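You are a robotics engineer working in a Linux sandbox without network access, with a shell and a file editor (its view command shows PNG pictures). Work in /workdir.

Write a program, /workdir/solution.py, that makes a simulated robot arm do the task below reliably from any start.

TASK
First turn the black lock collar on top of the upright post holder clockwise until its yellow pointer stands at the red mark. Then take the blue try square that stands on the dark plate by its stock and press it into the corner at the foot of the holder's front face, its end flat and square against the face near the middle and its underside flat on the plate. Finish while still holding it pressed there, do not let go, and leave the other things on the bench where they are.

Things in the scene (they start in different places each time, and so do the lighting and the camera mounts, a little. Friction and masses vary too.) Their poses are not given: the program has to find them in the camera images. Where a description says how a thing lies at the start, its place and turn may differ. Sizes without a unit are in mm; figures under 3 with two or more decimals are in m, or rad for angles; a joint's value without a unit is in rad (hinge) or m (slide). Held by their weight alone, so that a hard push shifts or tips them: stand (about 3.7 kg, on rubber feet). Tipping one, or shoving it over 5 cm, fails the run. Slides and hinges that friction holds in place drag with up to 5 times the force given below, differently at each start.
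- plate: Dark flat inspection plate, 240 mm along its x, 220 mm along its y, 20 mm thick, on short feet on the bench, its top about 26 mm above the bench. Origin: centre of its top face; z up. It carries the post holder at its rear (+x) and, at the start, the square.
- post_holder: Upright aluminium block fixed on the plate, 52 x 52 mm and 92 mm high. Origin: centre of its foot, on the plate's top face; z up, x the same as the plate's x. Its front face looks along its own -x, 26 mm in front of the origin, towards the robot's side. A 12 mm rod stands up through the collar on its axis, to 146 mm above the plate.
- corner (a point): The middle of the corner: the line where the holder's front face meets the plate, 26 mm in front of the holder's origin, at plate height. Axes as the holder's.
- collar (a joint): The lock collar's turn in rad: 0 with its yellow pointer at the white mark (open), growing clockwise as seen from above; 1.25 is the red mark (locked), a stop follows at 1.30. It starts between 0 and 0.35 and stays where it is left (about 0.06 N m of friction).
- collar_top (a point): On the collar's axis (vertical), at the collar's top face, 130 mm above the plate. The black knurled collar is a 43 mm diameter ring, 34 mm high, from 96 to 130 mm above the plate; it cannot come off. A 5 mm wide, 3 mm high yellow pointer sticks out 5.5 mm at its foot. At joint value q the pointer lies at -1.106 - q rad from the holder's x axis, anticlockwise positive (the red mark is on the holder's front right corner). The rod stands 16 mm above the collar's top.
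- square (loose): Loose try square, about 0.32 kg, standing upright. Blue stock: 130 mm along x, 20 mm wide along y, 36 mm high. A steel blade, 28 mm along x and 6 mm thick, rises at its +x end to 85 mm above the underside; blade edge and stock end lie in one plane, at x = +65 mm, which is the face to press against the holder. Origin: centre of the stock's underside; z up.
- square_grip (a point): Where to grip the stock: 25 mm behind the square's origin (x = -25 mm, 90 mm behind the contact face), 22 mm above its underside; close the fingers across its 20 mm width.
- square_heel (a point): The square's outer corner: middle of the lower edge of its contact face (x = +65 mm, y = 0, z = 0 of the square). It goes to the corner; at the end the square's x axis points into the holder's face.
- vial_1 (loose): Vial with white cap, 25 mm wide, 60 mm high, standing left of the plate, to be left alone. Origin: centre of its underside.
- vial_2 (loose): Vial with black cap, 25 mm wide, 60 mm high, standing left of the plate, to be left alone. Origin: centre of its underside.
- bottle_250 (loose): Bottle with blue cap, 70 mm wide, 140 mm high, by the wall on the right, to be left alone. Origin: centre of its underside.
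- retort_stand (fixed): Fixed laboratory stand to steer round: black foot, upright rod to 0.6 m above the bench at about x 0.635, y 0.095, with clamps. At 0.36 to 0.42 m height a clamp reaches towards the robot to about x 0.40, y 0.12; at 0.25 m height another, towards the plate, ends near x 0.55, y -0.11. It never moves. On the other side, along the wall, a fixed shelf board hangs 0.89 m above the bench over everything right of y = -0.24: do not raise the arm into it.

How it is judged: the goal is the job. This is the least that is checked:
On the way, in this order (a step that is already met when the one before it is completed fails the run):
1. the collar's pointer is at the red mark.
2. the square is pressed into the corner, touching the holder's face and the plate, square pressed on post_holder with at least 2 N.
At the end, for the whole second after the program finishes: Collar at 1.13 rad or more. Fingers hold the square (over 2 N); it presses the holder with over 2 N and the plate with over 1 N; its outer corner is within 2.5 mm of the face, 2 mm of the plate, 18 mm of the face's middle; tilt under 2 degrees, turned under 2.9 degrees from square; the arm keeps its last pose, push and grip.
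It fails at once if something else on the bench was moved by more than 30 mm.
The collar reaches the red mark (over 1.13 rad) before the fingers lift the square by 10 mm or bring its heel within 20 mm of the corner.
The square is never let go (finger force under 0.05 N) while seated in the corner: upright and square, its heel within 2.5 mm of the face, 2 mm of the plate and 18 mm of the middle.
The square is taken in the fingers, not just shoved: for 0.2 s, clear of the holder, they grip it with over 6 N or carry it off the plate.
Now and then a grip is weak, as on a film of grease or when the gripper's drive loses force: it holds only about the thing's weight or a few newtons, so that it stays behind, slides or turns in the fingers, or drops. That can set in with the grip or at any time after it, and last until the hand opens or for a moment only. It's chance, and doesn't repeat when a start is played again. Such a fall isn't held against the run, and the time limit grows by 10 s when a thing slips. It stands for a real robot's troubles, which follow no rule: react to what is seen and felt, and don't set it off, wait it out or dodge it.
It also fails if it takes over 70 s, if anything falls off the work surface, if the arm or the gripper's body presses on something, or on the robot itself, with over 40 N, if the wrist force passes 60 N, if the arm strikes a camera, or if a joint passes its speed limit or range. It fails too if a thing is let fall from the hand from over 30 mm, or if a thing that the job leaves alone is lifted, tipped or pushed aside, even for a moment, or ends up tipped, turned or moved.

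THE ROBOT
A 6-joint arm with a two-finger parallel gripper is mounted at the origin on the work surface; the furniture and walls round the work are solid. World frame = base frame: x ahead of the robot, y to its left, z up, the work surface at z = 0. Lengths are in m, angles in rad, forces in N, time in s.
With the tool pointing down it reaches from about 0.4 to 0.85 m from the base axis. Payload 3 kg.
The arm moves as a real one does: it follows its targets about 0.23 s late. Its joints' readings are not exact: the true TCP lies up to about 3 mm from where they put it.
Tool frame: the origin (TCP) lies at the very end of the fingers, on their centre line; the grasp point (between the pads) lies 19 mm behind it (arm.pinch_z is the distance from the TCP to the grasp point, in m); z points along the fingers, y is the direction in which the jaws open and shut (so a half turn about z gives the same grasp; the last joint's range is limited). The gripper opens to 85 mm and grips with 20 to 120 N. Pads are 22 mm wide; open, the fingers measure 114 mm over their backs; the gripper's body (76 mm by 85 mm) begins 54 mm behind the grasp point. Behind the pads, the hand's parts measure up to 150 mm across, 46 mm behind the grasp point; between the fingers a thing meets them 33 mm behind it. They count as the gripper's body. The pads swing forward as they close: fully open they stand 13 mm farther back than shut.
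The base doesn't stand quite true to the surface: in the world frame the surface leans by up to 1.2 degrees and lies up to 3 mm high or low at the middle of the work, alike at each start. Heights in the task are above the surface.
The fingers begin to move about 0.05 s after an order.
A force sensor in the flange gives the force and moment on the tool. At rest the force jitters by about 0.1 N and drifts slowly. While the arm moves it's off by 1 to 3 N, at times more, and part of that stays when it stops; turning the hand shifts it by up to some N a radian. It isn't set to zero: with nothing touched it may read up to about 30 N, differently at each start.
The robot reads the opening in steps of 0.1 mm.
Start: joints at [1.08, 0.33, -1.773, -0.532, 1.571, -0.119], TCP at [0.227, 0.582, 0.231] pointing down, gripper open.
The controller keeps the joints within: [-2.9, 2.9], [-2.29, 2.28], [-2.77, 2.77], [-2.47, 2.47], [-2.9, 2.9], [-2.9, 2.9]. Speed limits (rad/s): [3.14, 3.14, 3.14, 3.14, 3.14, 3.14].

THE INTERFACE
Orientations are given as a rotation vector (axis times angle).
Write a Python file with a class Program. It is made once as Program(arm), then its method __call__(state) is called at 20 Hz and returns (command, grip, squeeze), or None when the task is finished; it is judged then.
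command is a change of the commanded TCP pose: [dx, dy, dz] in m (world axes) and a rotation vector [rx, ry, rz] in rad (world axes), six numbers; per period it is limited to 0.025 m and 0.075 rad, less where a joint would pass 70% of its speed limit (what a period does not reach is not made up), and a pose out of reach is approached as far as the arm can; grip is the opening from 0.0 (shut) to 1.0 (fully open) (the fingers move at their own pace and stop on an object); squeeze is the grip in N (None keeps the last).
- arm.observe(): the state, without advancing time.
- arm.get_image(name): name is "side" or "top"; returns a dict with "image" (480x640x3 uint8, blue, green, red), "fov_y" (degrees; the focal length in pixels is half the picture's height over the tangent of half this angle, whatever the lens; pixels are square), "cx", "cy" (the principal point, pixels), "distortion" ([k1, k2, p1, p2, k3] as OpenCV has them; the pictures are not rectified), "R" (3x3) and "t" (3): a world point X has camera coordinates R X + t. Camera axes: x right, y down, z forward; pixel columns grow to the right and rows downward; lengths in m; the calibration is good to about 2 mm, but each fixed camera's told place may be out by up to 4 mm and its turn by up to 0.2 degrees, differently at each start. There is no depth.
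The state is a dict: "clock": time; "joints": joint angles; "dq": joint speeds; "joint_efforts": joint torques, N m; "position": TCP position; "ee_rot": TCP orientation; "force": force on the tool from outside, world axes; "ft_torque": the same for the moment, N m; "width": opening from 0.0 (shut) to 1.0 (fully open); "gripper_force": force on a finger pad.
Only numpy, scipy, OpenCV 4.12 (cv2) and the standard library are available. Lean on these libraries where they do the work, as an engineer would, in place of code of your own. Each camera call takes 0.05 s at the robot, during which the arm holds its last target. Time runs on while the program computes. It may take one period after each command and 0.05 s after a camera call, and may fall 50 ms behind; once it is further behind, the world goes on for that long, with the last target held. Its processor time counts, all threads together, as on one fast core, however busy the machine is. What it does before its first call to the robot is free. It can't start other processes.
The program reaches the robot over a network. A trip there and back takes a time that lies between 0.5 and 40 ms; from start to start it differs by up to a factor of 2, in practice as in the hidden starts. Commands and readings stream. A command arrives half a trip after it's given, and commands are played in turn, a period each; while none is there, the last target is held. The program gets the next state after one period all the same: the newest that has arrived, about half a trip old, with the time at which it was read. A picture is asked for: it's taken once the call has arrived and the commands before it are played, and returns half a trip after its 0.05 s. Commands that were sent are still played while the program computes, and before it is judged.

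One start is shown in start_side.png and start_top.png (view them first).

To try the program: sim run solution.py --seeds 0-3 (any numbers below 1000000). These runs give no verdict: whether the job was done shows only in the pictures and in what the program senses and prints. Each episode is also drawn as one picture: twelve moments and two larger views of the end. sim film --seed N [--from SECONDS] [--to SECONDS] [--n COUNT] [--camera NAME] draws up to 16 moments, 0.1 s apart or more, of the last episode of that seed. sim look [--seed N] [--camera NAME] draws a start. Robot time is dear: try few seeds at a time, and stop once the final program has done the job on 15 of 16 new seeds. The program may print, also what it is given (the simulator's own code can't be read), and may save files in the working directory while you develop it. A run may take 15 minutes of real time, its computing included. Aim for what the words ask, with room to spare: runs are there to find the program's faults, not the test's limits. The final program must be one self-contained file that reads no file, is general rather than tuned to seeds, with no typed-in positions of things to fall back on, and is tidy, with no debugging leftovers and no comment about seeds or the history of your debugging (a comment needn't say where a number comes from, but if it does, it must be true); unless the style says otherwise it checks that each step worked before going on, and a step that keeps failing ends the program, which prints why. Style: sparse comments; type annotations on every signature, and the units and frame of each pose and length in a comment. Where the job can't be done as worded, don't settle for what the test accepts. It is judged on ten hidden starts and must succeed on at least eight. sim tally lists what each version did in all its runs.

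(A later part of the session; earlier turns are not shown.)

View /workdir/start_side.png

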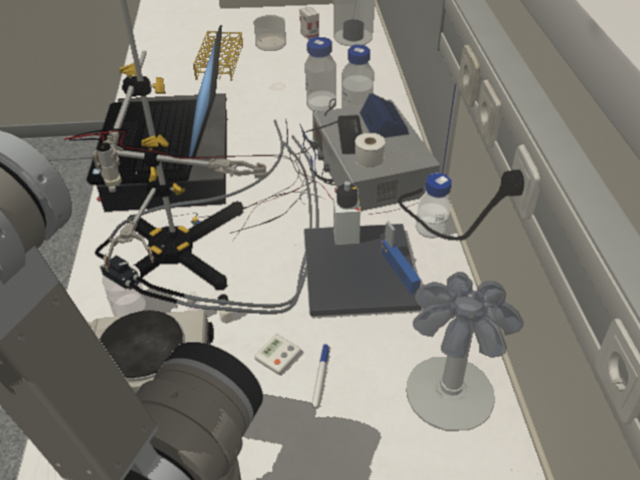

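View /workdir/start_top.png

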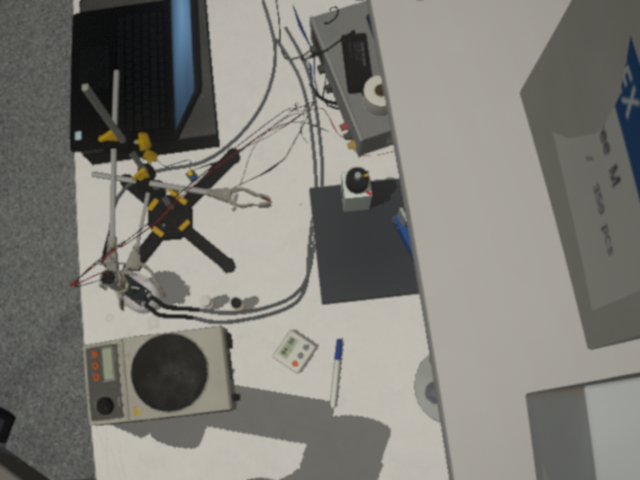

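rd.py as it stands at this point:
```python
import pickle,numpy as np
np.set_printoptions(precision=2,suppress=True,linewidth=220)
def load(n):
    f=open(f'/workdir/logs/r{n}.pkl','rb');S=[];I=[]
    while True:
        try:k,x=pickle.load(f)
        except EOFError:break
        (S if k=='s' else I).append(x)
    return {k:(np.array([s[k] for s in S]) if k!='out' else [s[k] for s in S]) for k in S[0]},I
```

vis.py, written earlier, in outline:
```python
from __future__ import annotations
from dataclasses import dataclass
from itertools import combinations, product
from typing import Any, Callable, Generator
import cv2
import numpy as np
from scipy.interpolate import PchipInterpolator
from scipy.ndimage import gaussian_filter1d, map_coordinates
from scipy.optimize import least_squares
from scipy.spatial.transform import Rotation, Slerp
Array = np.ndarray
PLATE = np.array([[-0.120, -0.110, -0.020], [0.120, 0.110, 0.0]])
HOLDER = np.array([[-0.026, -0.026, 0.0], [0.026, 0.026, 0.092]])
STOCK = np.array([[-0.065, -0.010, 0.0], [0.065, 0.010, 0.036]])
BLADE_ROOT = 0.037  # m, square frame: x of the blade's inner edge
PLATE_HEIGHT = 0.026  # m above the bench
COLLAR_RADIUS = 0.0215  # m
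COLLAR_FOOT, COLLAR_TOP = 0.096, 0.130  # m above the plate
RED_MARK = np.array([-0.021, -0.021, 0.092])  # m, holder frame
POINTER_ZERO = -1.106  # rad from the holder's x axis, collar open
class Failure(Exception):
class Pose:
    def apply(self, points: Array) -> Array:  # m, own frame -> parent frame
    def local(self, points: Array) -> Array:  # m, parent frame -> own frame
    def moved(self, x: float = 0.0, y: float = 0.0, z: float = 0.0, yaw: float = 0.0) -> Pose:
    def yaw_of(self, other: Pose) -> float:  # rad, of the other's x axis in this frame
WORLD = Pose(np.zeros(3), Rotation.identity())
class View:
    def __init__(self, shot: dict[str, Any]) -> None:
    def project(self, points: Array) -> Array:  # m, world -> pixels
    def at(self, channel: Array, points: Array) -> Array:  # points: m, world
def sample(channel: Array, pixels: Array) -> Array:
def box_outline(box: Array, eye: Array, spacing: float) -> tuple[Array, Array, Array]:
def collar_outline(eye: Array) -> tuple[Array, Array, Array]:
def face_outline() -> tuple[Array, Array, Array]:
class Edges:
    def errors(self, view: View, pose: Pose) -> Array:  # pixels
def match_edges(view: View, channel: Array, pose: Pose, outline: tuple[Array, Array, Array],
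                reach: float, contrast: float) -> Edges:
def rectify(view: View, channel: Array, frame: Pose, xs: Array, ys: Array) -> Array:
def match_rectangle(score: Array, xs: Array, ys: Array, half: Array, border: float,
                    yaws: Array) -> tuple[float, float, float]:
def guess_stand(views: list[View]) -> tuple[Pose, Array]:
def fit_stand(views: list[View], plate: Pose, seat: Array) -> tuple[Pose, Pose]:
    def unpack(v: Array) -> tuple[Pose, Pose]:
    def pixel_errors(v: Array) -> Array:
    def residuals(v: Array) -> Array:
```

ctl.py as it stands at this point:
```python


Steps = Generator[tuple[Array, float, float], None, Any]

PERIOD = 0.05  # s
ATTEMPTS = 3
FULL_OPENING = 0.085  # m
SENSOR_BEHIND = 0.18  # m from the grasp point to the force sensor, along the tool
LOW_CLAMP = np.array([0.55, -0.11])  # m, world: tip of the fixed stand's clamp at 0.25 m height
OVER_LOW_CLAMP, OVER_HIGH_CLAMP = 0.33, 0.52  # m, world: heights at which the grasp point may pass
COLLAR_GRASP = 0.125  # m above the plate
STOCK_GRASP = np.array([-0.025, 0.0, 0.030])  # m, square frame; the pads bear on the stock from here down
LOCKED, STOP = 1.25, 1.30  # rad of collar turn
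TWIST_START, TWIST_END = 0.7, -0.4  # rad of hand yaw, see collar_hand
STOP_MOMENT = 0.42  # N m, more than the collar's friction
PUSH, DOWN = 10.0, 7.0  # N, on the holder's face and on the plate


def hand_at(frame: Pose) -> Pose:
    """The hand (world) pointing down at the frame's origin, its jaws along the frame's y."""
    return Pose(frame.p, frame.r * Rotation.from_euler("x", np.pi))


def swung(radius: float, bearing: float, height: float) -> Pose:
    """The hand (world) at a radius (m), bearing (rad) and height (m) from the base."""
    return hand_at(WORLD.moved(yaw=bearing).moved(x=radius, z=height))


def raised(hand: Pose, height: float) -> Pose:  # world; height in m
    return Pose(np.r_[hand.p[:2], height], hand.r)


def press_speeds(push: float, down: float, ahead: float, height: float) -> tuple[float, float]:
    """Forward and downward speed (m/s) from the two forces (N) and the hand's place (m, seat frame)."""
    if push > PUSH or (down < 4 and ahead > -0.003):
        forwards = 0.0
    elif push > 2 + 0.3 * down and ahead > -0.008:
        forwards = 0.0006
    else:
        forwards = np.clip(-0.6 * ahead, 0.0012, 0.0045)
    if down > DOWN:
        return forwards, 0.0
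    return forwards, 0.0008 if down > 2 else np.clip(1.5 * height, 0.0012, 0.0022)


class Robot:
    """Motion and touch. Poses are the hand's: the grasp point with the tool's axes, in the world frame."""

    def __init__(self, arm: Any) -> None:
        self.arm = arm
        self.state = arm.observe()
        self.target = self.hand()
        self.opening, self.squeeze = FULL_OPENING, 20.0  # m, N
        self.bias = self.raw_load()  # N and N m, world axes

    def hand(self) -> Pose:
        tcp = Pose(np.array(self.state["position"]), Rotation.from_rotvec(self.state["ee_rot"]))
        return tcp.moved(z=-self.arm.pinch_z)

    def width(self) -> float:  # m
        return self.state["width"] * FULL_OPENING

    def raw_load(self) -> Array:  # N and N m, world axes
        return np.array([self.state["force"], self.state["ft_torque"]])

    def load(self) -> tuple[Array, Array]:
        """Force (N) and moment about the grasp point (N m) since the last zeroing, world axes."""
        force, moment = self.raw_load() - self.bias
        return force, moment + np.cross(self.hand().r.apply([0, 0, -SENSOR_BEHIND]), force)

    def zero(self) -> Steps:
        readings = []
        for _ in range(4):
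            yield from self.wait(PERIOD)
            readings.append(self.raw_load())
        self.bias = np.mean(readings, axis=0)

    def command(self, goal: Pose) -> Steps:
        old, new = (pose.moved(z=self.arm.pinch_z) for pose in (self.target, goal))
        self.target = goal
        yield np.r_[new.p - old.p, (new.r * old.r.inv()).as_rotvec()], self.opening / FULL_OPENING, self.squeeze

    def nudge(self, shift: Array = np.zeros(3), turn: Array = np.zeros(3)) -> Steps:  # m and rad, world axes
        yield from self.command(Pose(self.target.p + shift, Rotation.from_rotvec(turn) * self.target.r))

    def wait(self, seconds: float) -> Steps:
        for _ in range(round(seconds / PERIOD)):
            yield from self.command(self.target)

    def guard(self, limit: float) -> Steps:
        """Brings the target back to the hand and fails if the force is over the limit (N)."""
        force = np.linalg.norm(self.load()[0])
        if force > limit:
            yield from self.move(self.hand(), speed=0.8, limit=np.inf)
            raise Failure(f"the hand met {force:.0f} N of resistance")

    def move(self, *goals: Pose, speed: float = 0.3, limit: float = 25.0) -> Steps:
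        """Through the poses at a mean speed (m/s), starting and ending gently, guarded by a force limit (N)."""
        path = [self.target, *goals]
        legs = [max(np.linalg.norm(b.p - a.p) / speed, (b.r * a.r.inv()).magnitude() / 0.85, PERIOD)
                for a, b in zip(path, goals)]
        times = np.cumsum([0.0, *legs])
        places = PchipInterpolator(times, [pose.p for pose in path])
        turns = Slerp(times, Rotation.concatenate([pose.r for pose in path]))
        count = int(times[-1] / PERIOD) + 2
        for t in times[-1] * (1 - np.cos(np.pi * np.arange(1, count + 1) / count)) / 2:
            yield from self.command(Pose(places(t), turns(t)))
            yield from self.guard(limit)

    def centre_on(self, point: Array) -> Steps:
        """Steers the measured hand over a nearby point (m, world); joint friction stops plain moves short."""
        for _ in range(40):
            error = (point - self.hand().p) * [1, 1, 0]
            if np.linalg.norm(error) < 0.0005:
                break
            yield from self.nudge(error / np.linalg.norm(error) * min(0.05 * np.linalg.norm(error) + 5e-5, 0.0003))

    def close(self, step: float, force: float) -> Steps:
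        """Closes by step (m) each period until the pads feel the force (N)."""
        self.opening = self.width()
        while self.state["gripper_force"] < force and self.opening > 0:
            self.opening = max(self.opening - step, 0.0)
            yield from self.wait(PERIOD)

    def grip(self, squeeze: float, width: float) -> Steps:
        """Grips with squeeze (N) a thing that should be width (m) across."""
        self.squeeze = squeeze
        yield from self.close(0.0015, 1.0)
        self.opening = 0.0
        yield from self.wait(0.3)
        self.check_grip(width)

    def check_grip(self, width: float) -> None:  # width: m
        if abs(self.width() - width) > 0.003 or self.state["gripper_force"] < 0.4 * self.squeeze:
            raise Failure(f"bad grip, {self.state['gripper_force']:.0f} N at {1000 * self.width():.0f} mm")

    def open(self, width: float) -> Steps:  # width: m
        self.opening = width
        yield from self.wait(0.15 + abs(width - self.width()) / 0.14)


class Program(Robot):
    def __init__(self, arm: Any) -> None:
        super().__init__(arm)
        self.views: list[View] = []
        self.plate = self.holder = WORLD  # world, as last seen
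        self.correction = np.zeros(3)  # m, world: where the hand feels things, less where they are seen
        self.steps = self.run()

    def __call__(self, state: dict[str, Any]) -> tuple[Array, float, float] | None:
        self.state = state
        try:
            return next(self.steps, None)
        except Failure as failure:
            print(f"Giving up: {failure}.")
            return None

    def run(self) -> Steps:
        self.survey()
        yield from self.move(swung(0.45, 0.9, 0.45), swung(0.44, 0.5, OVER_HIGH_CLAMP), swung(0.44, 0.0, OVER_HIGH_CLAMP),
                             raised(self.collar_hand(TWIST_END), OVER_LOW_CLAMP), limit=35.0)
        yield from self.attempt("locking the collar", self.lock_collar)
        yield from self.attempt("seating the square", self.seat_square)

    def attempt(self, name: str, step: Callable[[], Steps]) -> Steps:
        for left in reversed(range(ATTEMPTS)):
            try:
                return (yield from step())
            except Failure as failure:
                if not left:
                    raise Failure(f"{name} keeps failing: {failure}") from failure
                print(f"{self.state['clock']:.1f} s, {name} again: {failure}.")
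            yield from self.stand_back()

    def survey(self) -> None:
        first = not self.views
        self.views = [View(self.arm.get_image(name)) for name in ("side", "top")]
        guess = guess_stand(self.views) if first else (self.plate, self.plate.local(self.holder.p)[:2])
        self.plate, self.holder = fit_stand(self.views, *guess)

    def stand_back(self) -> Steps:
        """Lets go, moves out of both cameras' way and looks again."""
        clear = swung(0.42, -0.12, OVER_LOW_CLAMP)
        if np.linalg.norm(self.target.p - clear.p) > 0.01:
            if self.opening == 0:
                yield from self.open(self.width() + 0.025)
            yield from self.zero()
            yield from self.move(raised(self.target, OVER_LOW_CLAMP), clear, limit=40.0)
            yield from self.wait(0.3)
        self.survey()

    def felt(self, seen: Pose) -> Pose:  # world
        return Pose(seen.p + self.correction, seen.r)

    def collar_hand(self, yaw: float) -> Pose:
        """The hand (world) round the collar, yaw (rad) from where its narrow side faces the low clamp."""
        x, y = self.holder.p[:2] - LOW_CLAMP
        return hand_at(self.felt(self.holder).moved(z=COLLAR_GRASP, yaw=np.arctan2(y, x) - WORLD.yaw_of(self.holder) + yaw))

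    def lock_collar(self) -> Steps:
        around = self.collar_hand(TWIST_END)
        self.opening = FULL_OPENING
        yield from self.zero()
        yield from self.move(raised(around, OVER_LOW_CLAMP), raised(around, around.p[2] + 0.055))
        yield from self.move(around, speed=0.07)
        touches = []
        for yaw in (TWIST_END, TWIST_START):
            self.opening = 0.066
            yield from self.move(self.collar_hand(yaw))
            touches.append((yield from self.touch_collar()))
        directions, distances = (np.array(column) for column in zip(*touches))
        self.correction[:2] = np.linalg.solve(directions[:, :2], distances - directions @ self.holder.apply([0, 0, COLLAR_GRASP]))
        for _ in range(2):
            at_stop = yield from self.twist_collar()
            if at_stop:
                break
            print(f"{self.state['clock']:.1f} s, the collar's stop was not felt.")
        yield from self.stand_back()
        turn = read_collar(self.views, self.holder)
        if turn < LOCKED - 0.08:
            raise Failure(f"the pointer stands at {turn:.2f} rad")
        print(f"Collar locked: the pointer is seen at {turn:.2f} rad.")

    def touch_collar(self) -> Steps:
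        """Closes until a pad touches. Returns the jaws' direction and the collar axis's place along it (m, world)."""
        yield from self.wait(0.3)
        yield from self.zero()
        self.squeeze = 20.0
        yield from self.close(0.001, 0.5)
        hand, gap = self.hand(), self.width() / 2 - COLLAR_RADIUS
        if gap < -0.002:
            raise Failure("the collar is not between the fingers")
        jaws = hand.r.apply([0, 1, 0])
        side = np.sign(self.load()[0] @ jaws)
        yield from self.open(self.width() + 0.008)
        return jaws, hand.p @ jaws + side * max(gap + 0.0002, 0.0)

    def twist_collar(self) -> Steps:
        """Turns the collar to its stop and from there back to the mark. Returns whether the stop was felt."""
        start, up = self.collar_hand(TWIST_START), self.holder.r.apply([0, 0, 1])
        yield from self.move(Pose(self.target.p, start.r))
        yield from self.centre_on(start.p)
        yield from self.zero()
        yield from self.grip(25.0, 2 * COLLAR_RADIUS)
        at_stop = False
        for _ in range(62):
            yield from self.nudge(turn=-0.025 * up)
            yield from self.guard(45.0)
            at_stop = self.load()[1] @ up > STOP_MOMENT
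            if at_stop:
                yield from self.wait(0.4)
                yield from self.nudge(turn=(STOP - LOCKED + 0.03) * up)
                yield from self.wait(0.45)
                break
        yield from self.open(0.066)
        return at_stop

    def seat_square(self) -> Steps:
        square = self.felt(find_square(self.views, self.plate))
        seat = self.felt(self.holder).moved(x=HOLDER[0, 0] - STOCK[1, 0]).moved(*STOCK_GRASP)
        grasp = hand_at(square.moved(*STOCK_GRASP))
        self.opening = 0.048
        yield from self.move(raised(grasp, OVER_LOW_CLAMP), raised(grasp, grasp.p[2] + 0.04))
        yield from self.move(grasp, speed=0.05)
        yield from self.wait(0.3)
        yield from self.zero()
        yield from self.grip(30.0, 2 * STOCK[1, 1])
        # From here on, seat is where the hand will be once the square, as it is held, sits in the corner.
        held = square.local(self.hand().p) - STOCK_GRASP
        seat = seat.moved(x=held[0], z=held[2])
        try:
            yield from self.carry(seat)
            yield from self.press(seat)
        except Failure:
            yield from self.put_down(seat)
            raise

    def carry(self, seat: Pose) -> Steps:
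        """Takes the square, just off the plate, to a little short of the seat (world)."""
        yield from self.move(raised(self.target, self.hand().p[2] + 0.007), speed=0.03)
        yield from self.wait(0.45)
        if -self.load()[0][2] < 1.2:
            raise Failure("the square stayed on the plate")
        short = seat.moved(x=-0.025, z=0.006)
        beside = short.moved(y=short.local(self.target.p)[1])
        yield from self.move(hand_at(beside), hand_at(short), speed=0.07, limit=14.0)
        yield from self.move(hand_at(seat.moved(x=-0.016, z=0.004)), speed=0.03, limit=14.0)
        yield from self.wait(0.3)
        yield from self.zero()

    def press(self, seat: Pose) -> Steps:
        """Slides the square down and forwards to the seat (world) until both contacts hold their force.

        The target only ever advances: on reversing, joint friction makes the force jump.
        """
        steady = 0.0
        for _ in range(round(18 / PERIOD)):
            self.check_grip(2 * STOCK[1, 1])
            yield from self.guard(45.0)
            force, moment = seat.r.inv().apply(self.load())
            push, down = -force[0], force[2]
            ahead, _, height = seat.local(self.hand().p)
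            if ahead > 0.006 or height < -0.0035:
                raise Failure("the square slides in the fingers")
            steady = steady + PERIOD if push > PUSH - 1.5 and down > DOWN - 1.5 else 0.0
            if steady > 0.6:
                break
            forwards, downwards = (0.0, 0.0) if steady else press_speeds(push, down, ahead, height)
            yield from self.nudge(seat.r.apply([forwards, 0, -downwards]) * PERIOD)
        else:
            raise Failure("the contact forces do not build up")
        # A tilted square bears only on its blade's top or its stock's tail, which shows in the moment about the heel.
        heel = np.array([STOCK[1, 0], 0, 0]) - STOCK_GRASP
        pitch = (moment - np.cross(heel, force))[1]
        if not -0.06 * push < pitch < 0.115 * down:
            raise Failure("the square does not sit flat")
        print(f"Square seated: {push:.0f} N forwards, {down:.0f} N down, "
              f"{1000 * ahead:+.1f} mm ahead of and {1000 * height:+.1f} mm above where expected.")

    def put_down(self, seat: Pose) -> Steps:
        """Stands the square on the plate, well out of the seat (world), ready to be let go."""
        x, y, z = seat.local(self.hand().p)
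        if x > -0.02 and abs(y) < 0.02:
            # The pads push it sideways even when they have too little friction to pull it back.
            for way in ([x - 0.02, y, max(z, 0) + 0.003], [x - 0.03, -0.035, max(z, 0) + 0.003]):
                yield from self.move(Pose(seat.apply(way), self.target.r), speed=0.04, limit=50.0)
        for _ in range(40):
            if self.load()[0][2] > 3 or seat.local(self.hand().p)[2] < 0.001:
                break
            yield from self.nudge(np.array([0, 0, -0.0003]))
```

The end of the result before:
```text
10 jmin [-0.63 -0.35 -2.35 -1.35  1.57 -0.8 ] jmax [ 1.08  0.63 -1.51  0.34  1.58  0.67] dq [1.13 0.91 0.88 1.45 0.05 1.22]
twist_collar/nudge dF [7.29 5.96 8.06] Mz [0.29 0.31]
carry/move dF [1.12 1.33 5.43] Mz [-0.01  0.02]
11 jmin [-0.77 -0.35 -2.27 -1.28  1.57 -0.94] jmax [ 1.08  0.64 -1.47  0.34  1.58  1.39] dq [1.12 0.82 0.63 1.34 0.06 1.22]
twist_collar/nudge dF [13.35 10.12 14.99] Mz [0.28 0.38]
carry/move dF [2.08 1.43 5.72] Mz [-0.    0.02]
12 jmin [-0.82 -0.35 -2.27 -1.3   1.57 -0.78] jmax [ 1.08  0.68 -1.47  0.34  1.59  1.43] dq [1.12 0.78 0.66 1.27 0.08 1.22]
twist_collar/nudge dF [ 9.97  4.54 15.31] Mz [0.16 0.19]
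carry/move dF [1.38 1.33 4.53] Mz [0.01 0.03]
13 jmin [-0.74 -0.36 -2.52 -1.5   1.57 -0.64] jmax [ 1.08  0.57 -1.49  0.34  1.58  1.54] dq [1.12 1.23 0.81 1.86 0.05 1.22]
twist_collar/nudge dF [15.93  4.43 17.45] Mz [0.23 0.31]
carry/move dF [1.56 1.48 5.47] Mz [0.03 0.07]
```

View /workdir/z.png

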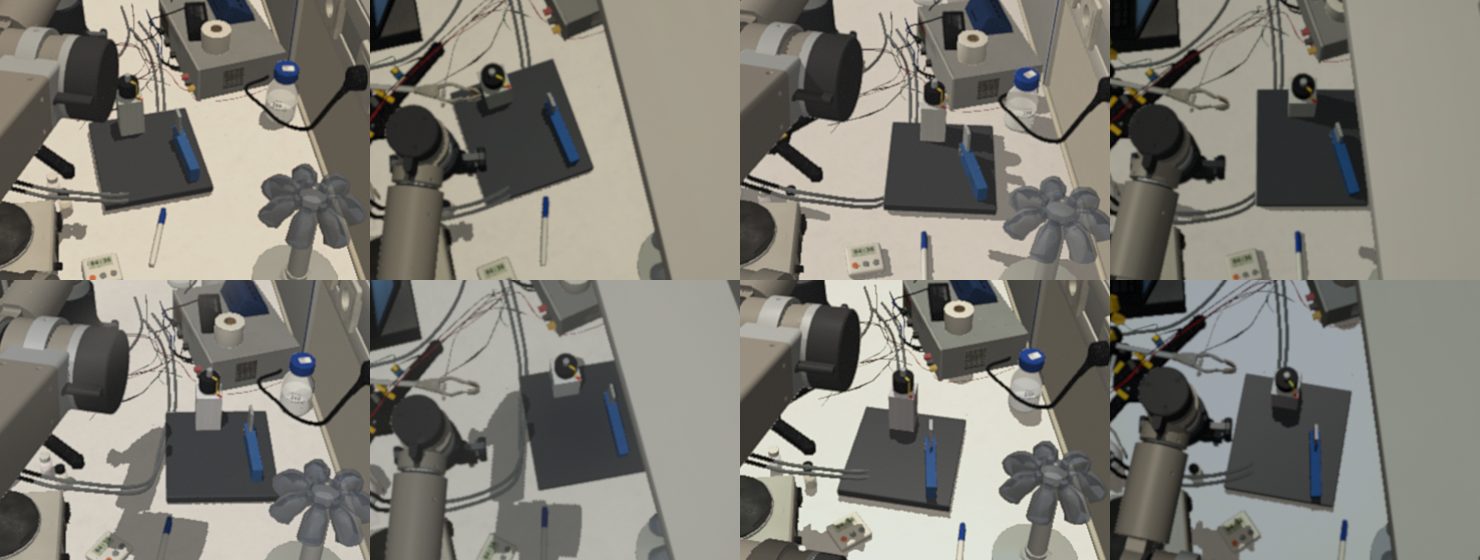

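```bash
cd /workdir; python3 - <<'E'
from rd import *
for n in (10,11,13):
    S,I=load(n)
    k=[i for i,p in enumerate(S['ph']) if 'twist_collar/nudge' in p or 'twist_collar/wait' in p]; print(S['ft_torque'][k,2]-S['ft_torque'][k[0]-16,2])
import subprocess,glob,cv2
F=sorted(glob.glob('data2/*'));D=[pickle.load(open(f,'rb'))['side']['image'].astype(float) for f in F]
for s in (108,109,111,112,119,120,122,123):
    p=subprocess.check_output(['sim','look','--seed',str(s)],text=True).split()[-1]
    im=cv2.imread(p).astype(float); print(s,np.argmin([abs(im-d).mean() for d in D]))
E
```

```text
[ 0.02  0.03  0.02  0.02  0.3   0.26  0.28  0.28  0.28  0.3   0.3   0.3   0.28  0.3   0.29  0.29  0.31  0.29  0.29  0.29  0.3   0.28  0.27  0.29  0.3   0.3   0.3   0.3   0.28  0.28  0.29  0.29  0.3   0.3   0.31  0.29
  0.3   0.32  0.29  0.3   0.31  0.29  0.3   0.3   0.3   0.29  0.34  0.32  0.31  0.33  0.82  1.09  0.93  1.11  0.95  1.12  1.04  0.87  1.12  0.57  0.75  0.52 -0.09 -0.23 -0.22 -0.22 -0.23 -0.23]
[ 0.1   0.1   0.09  0.1   0.27  0.26  0.26  0.26  0.26  0.27  0.27  0.27  0.26  0.26  0.27  0.26  0.28  0.26  0.28  0.28  0.27  0.27  0.28  0.29  0.27  0.28  0.29  0.29  0.3   0.3   0.29  0.31  0.29  0.28  0.32  0.3
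  0.33  0.33  0.33  0.32  0.35  0.37  0.34  0.34  0.34  0.36  0.38  0.38  0.36  0.39  0.36  0.39  0.41  0.4   0.43  0.43  0.64  0.91  1.02  1.    0.99  0.89  1.05  1.    1.2   1.01  1.07  0.78  0.21 -0.03 -0.06 -0.06
 -0.04 -0.07]
[0.02 0.   0.   0.02 0.1  0.14 0.11 0.13 0.17 0.16 0.17 0.2  0.17 0.19 0.22 0.21 0.2  0.22 0.24 0.24 0.27 0.24 0.28 0.26 0.26 0.3  0.28 0.26 0.29 0.29 0.31 0.29 0.31 0.33 0.32 0.32 0.32 0.32 0.32 0.36 0.34 0.35 0.35
 0.34 0.34 0.35 0.37 0.36 0.37 1.09 1.18 1.15 1.34 0.9  1.16 1.23 1.28 0.84 1.03 1.03 0.82 0.21 0.19 0.19 0.21 0.21 0.21]
108 8
109 9
111 10
112 13
119 19
120 21
122 22
123 23
```

```bash
cd /workdir; python3 - <<'E'
s=open('ctl.py').read()
s=s.replace("STOP_MOMENT = 0.42  # N m, more than the collar's friction","STOP_JUMP = 0.3  # N m: the sudden rise that tells the collar's stop from its friction and the sensor's drift")
s=s.replace('''        at_stop = False
        for _ in range(62):''','''        moments = [0.15] * 5  # N m; starting above zero allows for the onset of the collar's friction
        for _ in range(62):''')
s=s.replace('''            at_stop = self.load()[1] @ up > STOP_MOMENT
''','''            moments.append(self.load()[1] @ up)
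            at_stop = moments[-1] - max(moments[-6:-3]) > STOP_JUMP
''')
open('ctl.py','w').write(s)
E
cat vis.py ctl.py log_tail.py > dev.py; for s in 111 120; do sim run dev.py --seeds $s-$s; done
cat > fault.py <<'E'

_P=Program
class Program(_P):
    """Test harness: loosens the jaws during a phase, hiding it from the program."""
    def __call__(s, st):
        names=[];g=s.steps
        while g is not None and getattr(g,'gi_frame',None) is not None:
            names.append(g.gi_code.co_name); g=g.gi_yieldfrom
        ph='/'.join(names)
        if not hasattr(s,'_q'): s._q=list(FAULTS); s._t=None; s._on=False
        if s._q:
            name,delay,dur,w=s._q[0]
            if s._t is None and name in ph: s._t=st['clock']
            s._on=s._t is not None and st['clock']>s._t+delay
            if s._on and (st['clock']>s._t+delay+dur or s.opening>0):
                s._q.pop(0); s._t=None; s._on=False; print('fault ends',st['clock'])
        if s._on: st=dict(st,gripper_force=30.)
        out=super().__call__(st)
        if out is not None and s._on and s.opening==0: out=(out[0],w/85,out[2])
        return out
E
(cat vis.py ctl.py; echo "FAULTS=[('twist_collar/nudge',0.6,99,43.6),('press',2.5,99,20.15)]"; cat fault.py log_tail.py) > devf.py; sim run devf.py --seeds 2-2
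(cat vis.py ctl.py; echo "FAULTS=[('carry',1.5,0.4,20.4)]"; cat fault.py log_tail.py) > devf.py; sim run devf.py --seeds 3-3
```

```text
seed 111: stopped at 24.15 s: the arm or the gripper's body pressed on something with over 40 N (gripper body on socket_24_c2) (24.15 s, 0.79 s of it while the program computed)
  peaks (forces smoothed over 0.04 s; joint_speed as a share of its limit): {'wrist_N': 42.98, 'joint_speed': 0.41}
  printed:
    log 14
    Collar locked: the pointer is seen at 1.29 rad.
seed 111 drawn, picture: /workdir/pics/film_71_111.png
1 run
seed 120: ran (35.43 s, 1.06 s of it while the program computed)
  peaks (forces smoothed over 0.04 s; joint_speed as a share of its limit): {'wrist_N': 27.93, 'joint_speed': 0.39}
  printed:
    log 15
    Collar locked: the pointer is seen at 1.18 rad.
    Square seated: 17 N forwards, 24 N down, -4.6 mm ahead of and +0.3 mm above where expected.
    hold 34.1167 [-16.5   7.8  23.9] pitch 1.55 in -0.99 2.75 corr [-0.599 -1.242  0.   ] rot [-0.141 -0.035 -0.303]
seed 120 drawn, picture: /workdir/pics/film_72_120.png
1 run
seed 2: ran (65.61 s, 1.48 s of it while the program computed)
  peaks (forces smoothed over 0.04 s; joint_speed as a share of its limit): {'wrist_N': 22.37, 'joint_speed': 0.5}
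  printed:
    log 16
    fault ends 17.075
    17.3 s, the collar's stop was not felt.
    Collar locked: the pointer is seen at 1.25 rad.
    46.8 s, seating the square again: the square slides in the fingers.
    fault ends 46.875
    Square seated: 13 N forwards, 20 N down, +0.4 mm ahead of and +0.1 mm above where expected.
    hold 64.2917 [-13.7   1.8  20.1] pitch 1.35 in -0.82 2.31 corr [-3.998 -5.069  0.   ] rot [-0.085 -0.124 -0.279]
seed 2 drawn, picture: /workdir/pics/film_73_2.png
1 run
seed 3: ran (38.65 s, 0.76 s of it while the program computed)
  peaks (forces smoothed over 0.04 s; joint_speed as a share of its limit): {'wrist_N': 23.04, 'joint_speed': 0.49}
  printed:
    log 17
    Collar locked: the pointer is seen at 1.21 rad.
    fault ends 27.8333
    Square seated: 13 N forwards, 23 N down, +1.0 mm ahead of and +4.3 mm above where expected.
    hold 37.3333 [-12.3   3.1  22.5] pitch 1.76 in -0.74 2.58 corr [-2.649  0.555  0.   ] rot [-0.035 -0.159 -0.309]
seed 3 drawn, picture: /workdir/pics/film_74_3.png
1 run
```

View /workdir/pics/film_71_111.png

```bash
cd /workdir; python3 - <<'E'
from rd import *
from scipy.spatial.transform import Rotation as R
S,I=load(14)
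np.set_printoptions(precision=3)
for k in range(-12,0): print(S['clock'][k],S['position'][k],S['force'][k]-S['force'][-12],S['ft_torque'][k]-S['ft_torque'][-12],R.from_rotvec(S['ee_rot'][k]).apply([1,0,0]),S['width'][k]*85)
S,I=load(15)
k=[i for i,p in enumerate(S['ph']) if 'twist_collar/nudge' in p or 'twist_collar/wait' in p]; print(S['ft_torque'][k,2]-S['ft_torque'][k[0]-16,2])
import cv2
from vis import *
T=[]
for n in (15,14,17,16):
    S,I=load(n);V=[View(d) for _,_,d in I[2:4]]
    pl,h=fit_stand(V,*guess_stand([View(d) for _,_,d in I[0:2]])); print(read_collar(V[:1],h),read_collar(V[1:],h),pl.local(h.p))
    for v in V:
        c=v.project(h.apply([0,0,.11])).astype(int)-20
        im=cv2.resize(v.image[c[1]:c[1]+40,c[0]:c[0]+40].astype(np.uint8),None,fx=10,fy=10,interpolation=cv2.INTER_CUBIC)
        a=POINTER_ZERO-1.25
        for p in v.project(h.apply([[r*np.cos(a),r*np.sin(a),z] for r,z in((0,.146),(.011,.13),(.019,.13),(.024,.099))]+[RED_MARK])): cv2.circle(im,tuple(np.round((p-c+.5)*10).astype(int)),2,(255,0,0),-1)
        T.append(im)
cv2.imwrite('z.png',np.vstack([np.hstack(T[:4]),np.hstack(T[4:])]))
E
```

View /workdir/z.png

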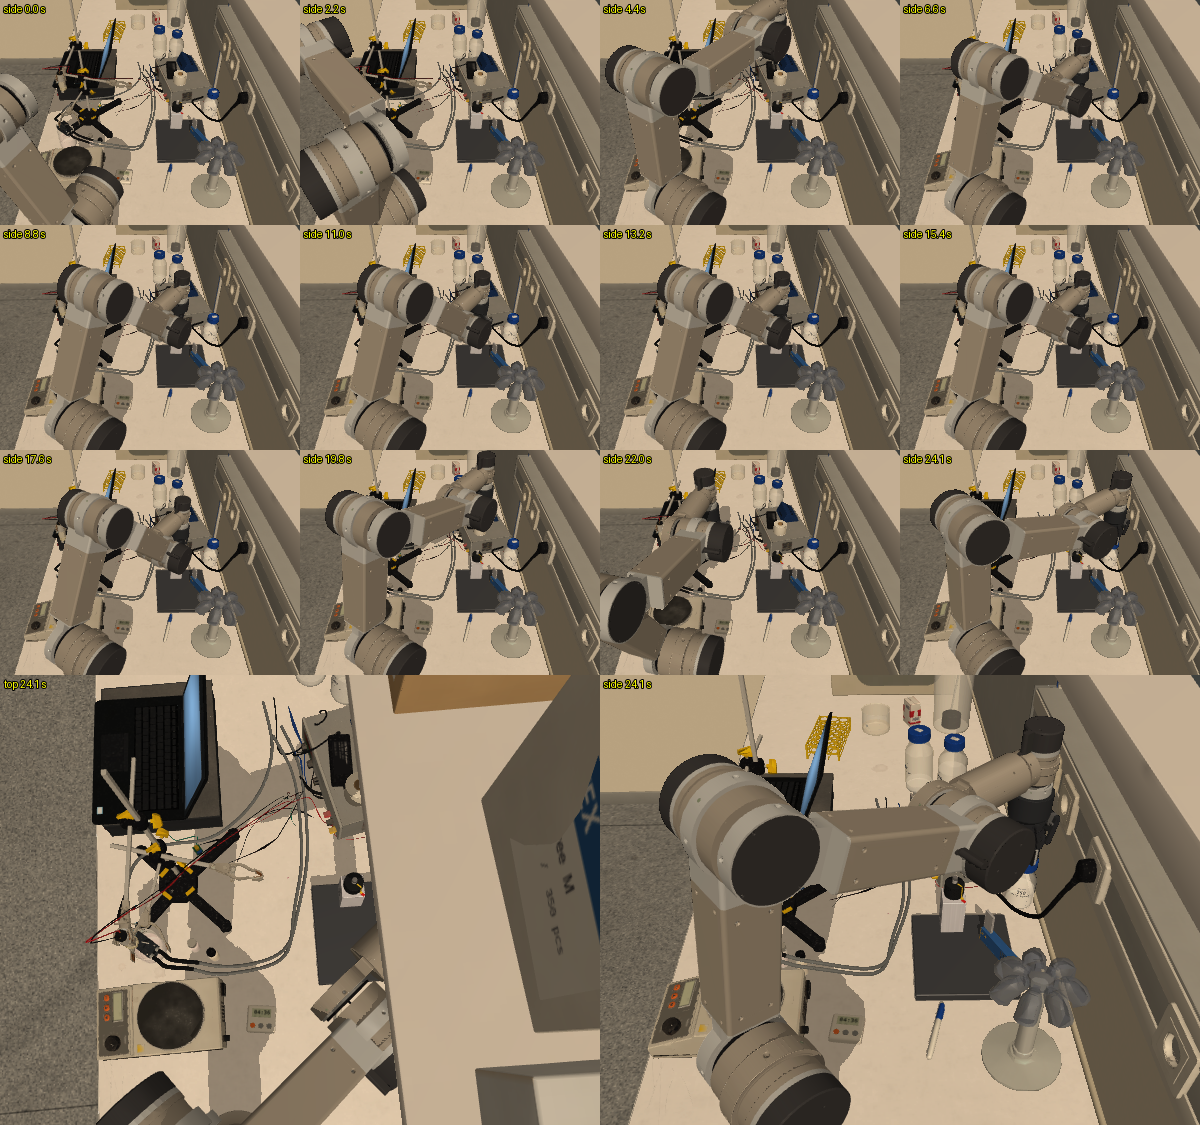

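```text
23.55 [ 0.421 -0.268  0.31 ] [0. 0. 0.] [0. 0. 0.] [ 0.993  0.12  -0.008] 48.029976580796244
23.6 [ 0.421 -0.29   0.31 ] [ 0.816  0.63  -1.423] [-0.027  0.015 -0.003] [ 0.989  0.149 -0.008] 48.029976580796244
23.65 [ 0.421 -0.312  0.311] [ 0.612  0.85  -1.205] [-0.001  0.018  0.004] [ 0.984  0.179 -0.007] 48.029976580796244
23.7 [ 0.422 -0.332  0.311] [-0.608 -0.099 -1.241] [-0.031  0.01   0.005] [ 0.978  0.21  -0.007] 48.029976580796244
23.75 [ 0.422 -0.35   0.311] [ 0.089 -0.046 -1.26 ] [-0.037  0.026  0.007] [ 0.97   0.241 -0.005] 48.029976580796244
23.8 [ 0.422 -0.367  0.312] [-0.507 -0.385 -0.806] [-0.07   0.04   0.018] [ 0.962  0.272 -0.003] 48.029976580796244
23.85 [ 0.423 -0.381  0.312] [0.35  0.189 0.029] [-0.069  0.018 -0.   ] [ 0.953  0.304 -0.001] 48.029976580796244
23.9 [ 0.422 -0.392  0.312] [ 0.192 -0.416  0.582] [-0.088  0.027 -0.005] [ 0.942  0.335 -0.   ] 48.029976580796244
23.95 [ 0.422 -0.4    0.312] [ 1.    -0.892  0.535] [-0.073  0.018  0.005] [0.933 0.361 0.   ] 48.029976580796244
24.0 [ 0.421 -0.405  0.309] [ 1.278 -0.166  0.844] [-0.04   0.014  0.006] [ 0.925  0.381 -0.   ] 48.029976580796244
24.05 [ 0.421 -0.408  0.304] [-0.922  1.318 -1.332] [0.044 0.056 0.001] [ 0.919  0.395 -0.001] 48.029976580796244
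24.1 [ 0.423 -0.412  0.3  ] [-1.728 31.785 13.488] [2.21  0.038 0.348] [0.914 0.406 0.003] 48.029976580796244
[ 0.079  0.073  0.078  0.073  0.292  0.305  0.295  0.325  0.312  0.309  0.308  0.311  0.308  0.298  0.326  0.288  0.31   0.313  0.321  0.325  0.325  0.325  0.324  0.341  0.319  0.317  0.314  0.32   0.322  0.339  0.345
  0.328  0.331  0.359  0.357  0.333  0.367  0.354  0.352  0.377  0.358  0.353  0.358  0.359  0.673  0.74   0.774  0.993  0.899  0.832  0.492  0.981  1.068  0.474  0.784  0.78   0.514 -0.113 -0.252 -0.234 -0.259 -0.255
 -0.27 ]
1.1112373232651573 1.1995268097239273 [ 0.085  0.019 -0.   ]
1.27001735666555 1.2996098888444938 [ 0.085  0.02  -0.   ]
1.1613020562985956 1.2389608375880756 [ 0.087  0.02  -0.   ]
1.2746207458804775 1.2342246926700795 [0.086 0.02  0.   ]
```

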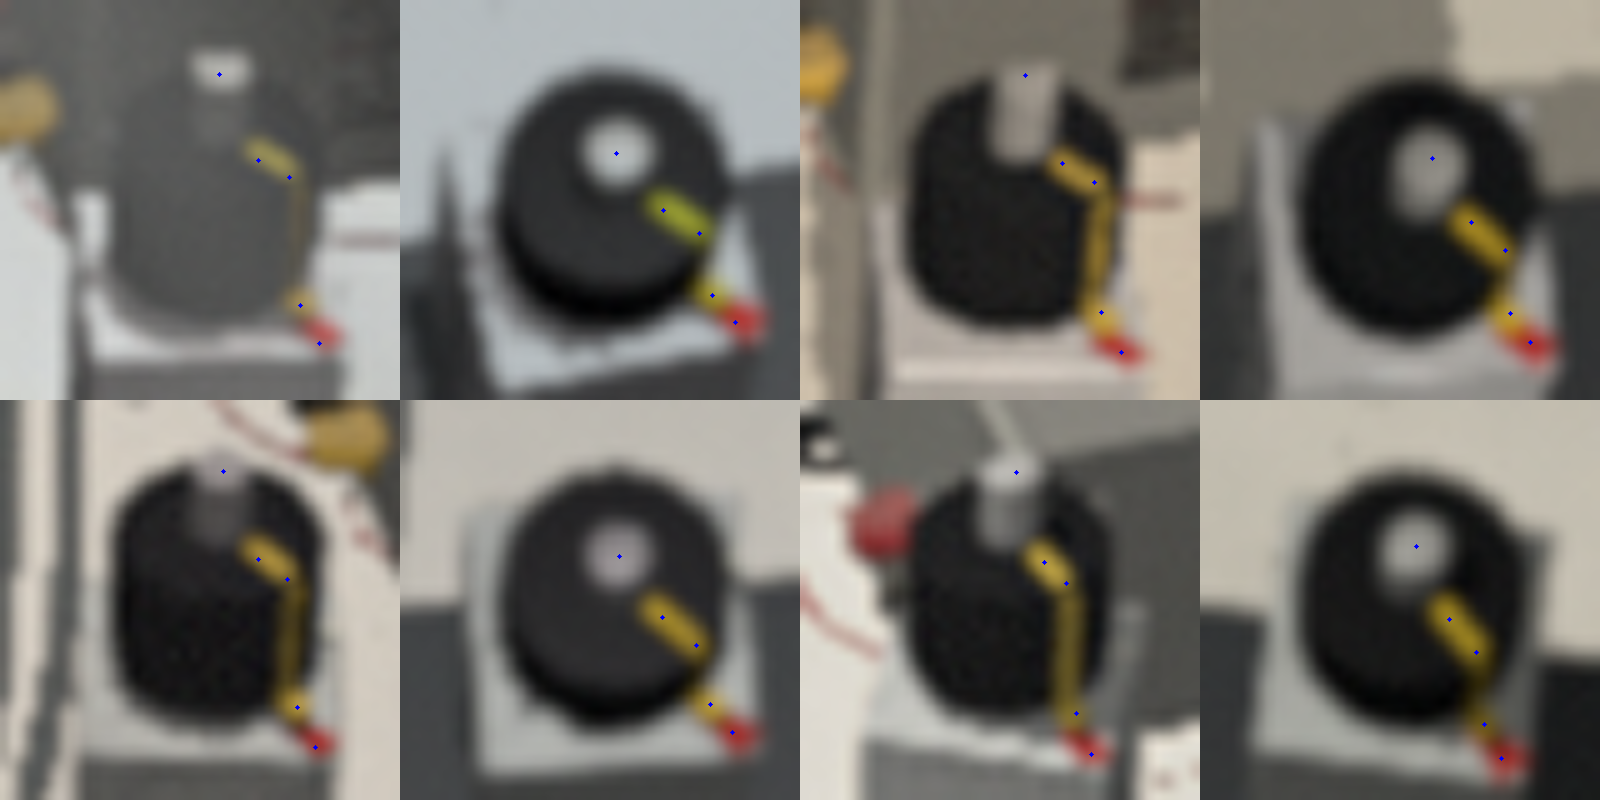

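```bash
cd /workdir; cat > wall.py <<'E'
import pickle,glob,cv2,numpy as np
from vis import *
from scipy.optimize import least_squares
np.set_printoptions(precision=3,suppress=True)
F=sorted(glob.glob('data2/*'))+sorted(glob.glob('data/*'))
def ray(v,uv):
    n=cv2.undistortPoints(np.array([[uv]],float),v.matrix,v.distortion)[0,0]; r=v.R.T@np.r_[n,1]; return v.eye,r/np.linalg.norm(r)
A=0;B=0
for f in F:
    v=View(pickle.load(open(f,'rb'))['side'])
    if f==F[0]: pass
    d0=View(pickle.load(open('data/c0.pkl','rb'))['side']); o,r=ray(d0,(507,180)); P=o+r*(0.4-o[2])/r[2]
    c=v.project(P).astype(int); g=cv2.GaussianBlur(v.gray[c[1]-25:c[1]+25,c[0]-25:c[0]+25],(0,0),5)
    m=(g<g.min()+4); yy,xx=np.nonzero(m); uv=(xx.mean()+c[0]-25,yy.mean()+c[1]-25)
    o,r=ray(v,uv); Q=np.eye(3)-np.outer(r,r);A=A+Q;B=B+Q@o
print('plug by parallax',np.linalg.solve(A,B))
for n,uv in(('plug',(507,180)),('plug left',(496,180)),('plug bottom',(505,193)),('plate top',(515,143)),('plate bot',(524,214)),('cable low',(455,235)),('cable',(400,198)),('trunk low',(560,275)),('wall foot',(480,300))):
    o,r=ray(d0,uv); print(n,[o+r*(y-o[1])/r[1] for y in(-.45,-.47,-.49,-.52)])
cv2.imwrite('z.png',cv2.resize(d0.image[40:400,380:640].astype(np.uint8),None,fx=4,fy=4,interpolation=cv2.INTER_CUBIC))
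E
python3 wall.py
```

View /workdir/z.png

```text
plug by parallax [ 0.217 -0.448  0.455]
plug [array([ 0.22 , -0.45 ,  0.448]), array([ 0.266, -0.47 ,  0.41 ]), array([ 0.312, -0.49 ,  0.373]), array([ 0.381, -0.52 ,  0.316])]
plug left [array([ 0.257, -0.45 ,  0.42 ]), array([ 0.305, -0.47 ,  0.38 ]), array([ 0.354, -0.49 ,  0.34 ]), array([ 0.427, -0.52 ,  0.28 ])]
plug bottom [array([ 0.218, -0.45 ,  0.428]), array([ 0.264, -0.47 ,  0.388]), array([ 0.31 , -0.49 ,  0.349]), array([ 0.379, -0.52 ,  0.29 ])]
plate top [array([ 0.218, -0.45 ,  0.509]), array([ 0.264, -0.47 ,  0.475]), array([ 0.31 , -0.49 ,  0.442]), array([ 0.379, -0.52 ,  0.391])]
plate bot [array([ 0.149, -0.45 ,  0.45 ]), array([ 0.19 , -0.47 ,  0.412]), array([ 0.231, -0.49 ,  0.374]), array([ 0.293, -0.52 ,  0.317])]
cable low [array([ 0.394, -0.45 ,  0.188]), array([ 0.452, -0.47 ,  0.133]), array([ 0.51 , -0.49 ,  0.077]), array([ 0.597, -0.52 , -0.006])]
cable [array([ 0.861, -0.45 , -0.11 ]), array([ 0.95 , -0.47 , -0.185]), array([ 1.039, -0.49 , -0.261]), array([ 1.174, -0.52 , -0.374])]
trunk low [array([ 0.03 , -0.45 ,  0.463]), array([ 0.063, -0.47 ,  0.426]), array([ 0.096, -0.49 ,  0.389]), array([ 0.146, -0.52 ,  0.333])]
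wall foot [array([ 0.231, -0.45 ,  0.196]), array([ 0.278, -0.47 ,  0.141]), array([ 0.325, -0.49 ,  0.086]), array([ 0.395, -0.52 ,  0.004])]
```

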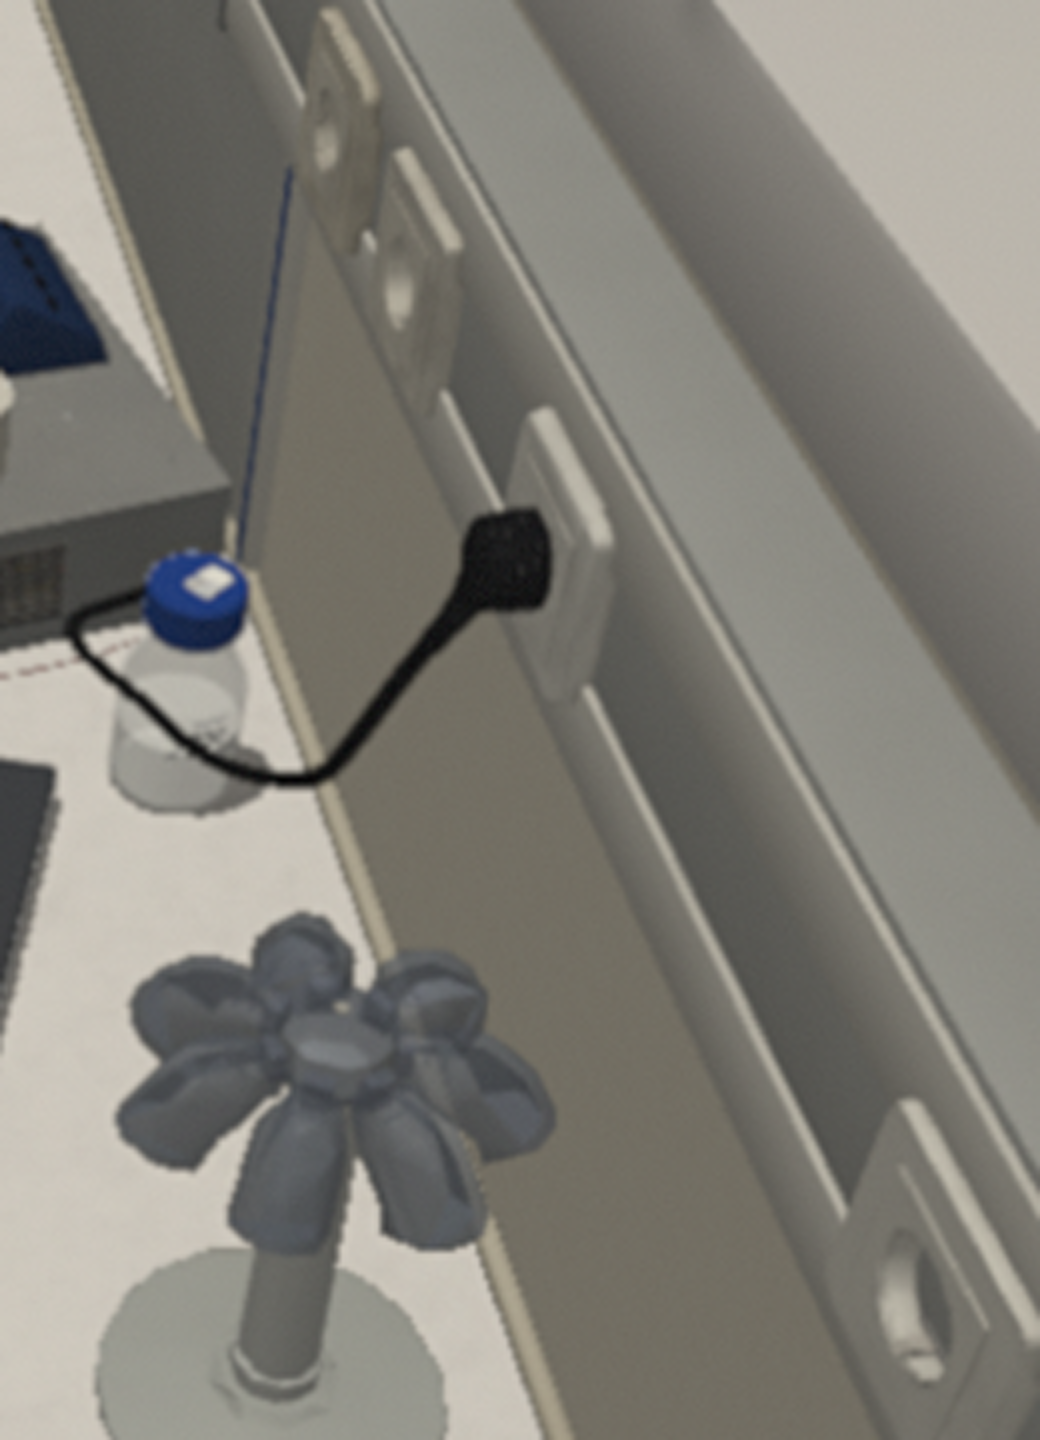

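```bash
cd /workdir; cat > tc.py <<'E'
from rd import *
from vis import *
def rc(views,holder,prof):
    turns=np.arange(-0.4,1.7,0.01)
    a=(POINTER_ZERO-turns)[:,None];r,z=np.array(prof).T
    line=holder.apply(np.dstack([r*np.cos(a),r*np.sin(a),z+0*a]))
    y=sum(np.maximum(v.at(v.yellow,line),0).mean(1) for v in views)
    return np.average(turns,weights=np.maximum(y-.6*y.max(),0)),y.max()
top=lambda z:[(r,z) for r in(.012,.014,.016,.018,.02)]
ptr=[(.023,.099),(.0245,.099),(.026,.099)]
P={'top':top(.13),'top1':top(.1315),'ptr':ptr,'both':top(.1315)+ptr*2}
O=[]
for n in (3,4,6,10,11,12,13,14,15,16,17):
    S,I=load(n);j=-2 if n==4 else 2;V=[View(d) for _,_,d in I[j:][:2]];V0=[View(d) for _,_,d in I[0:2]]
    p0,h0=fit_stand(V0,*guess_stand(V0))
    pl,h=fit_stand(V,p0,p0.local(h0.p)[:2])
    O.append([rc(vs,h,p)[0] for p in P.values() for vs in(V[:1],V[1:],V)]);print(n,np.array(O[-1]),'%.0f'%rc(V,h,P['both'])[1],np.array(rc(V0,h0,P['both'])))
np.set_printoptions(precision=3);print(np.mean(O,0),np.std(O,0))
E
OMP_NUM_THREADS=1 python3 tc.py
```

```text
3 [1.23 1.23 1.23 1.32 1.25 1.27 1.29 1.27 1.28 1.3  1.26 1.28] 155 [  0.22 115.07]
4 [1.19 1.25 1.23 1.27 1.27 1.27 1.28 1.27 1.28 1.28 1.27 1.27] 164 [ 0.04 94.19]
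6 [1.18 1.25 1.23 1.27 1.28 1.27 1.3  1.29 1.29 1.29 1.28 1.28] 112 [-0.1  61.16]
10 [1.24 1.24 1.24 1.33 1.26 1.28 1.29 1.27 1.28 1.3  1.27 1.28] 157 [  0.22 115.07]
11 [1.31 1.26 1.28 1.38 1.29 1.33 1.33 1.27 1.3  1.36 1.28 1.31] 104 [ 0.11 77.16]
12 [1.23 1.25 1.24 1.31 1.28 1.29 1.3  1.27 1.28 1.3  1.27 1.29] 151 [ 0.1 71.7]
13 [1.27 1.25 1.26 1.33 1.27 1.3  1.3  1.27 1.28 1.31 1.27 1.29] 122 [  0.26 131.77]
14 [1.27 1.3  1.29 1.36 1.33 1.34 1.28 1.3  1.3  1.31 1.3  1.31] 143 [ 0.12 69.26]
15 [1.13 1.21 1.18 1.21 1.23 1.23 1.23 1.25 1.24 1.22 1.24 1.24] 122 [  0.33 101.86]
16 [1.28 1.24 1.26 1.33 1.26 1.29 1.3  1.27 1.28 1.31 1.26 1.29] 122 [ 0.11 85.7 ]
17 [1.18 1.24 1.22 1.25 1.26 1.26 1.27 1.27 1.27 1.26 1.27 1.27] 133 [ 0.25 99.85]
[1.23  1.246 1.242 1.305 1.27  1.285 1.289 1.273 1.281 1.295 1.271 1.282] [0.053 0.023 0.029 0.046 0.023 0.029 0.025 0.01  0.014 0.032 0.013 0.019]
```

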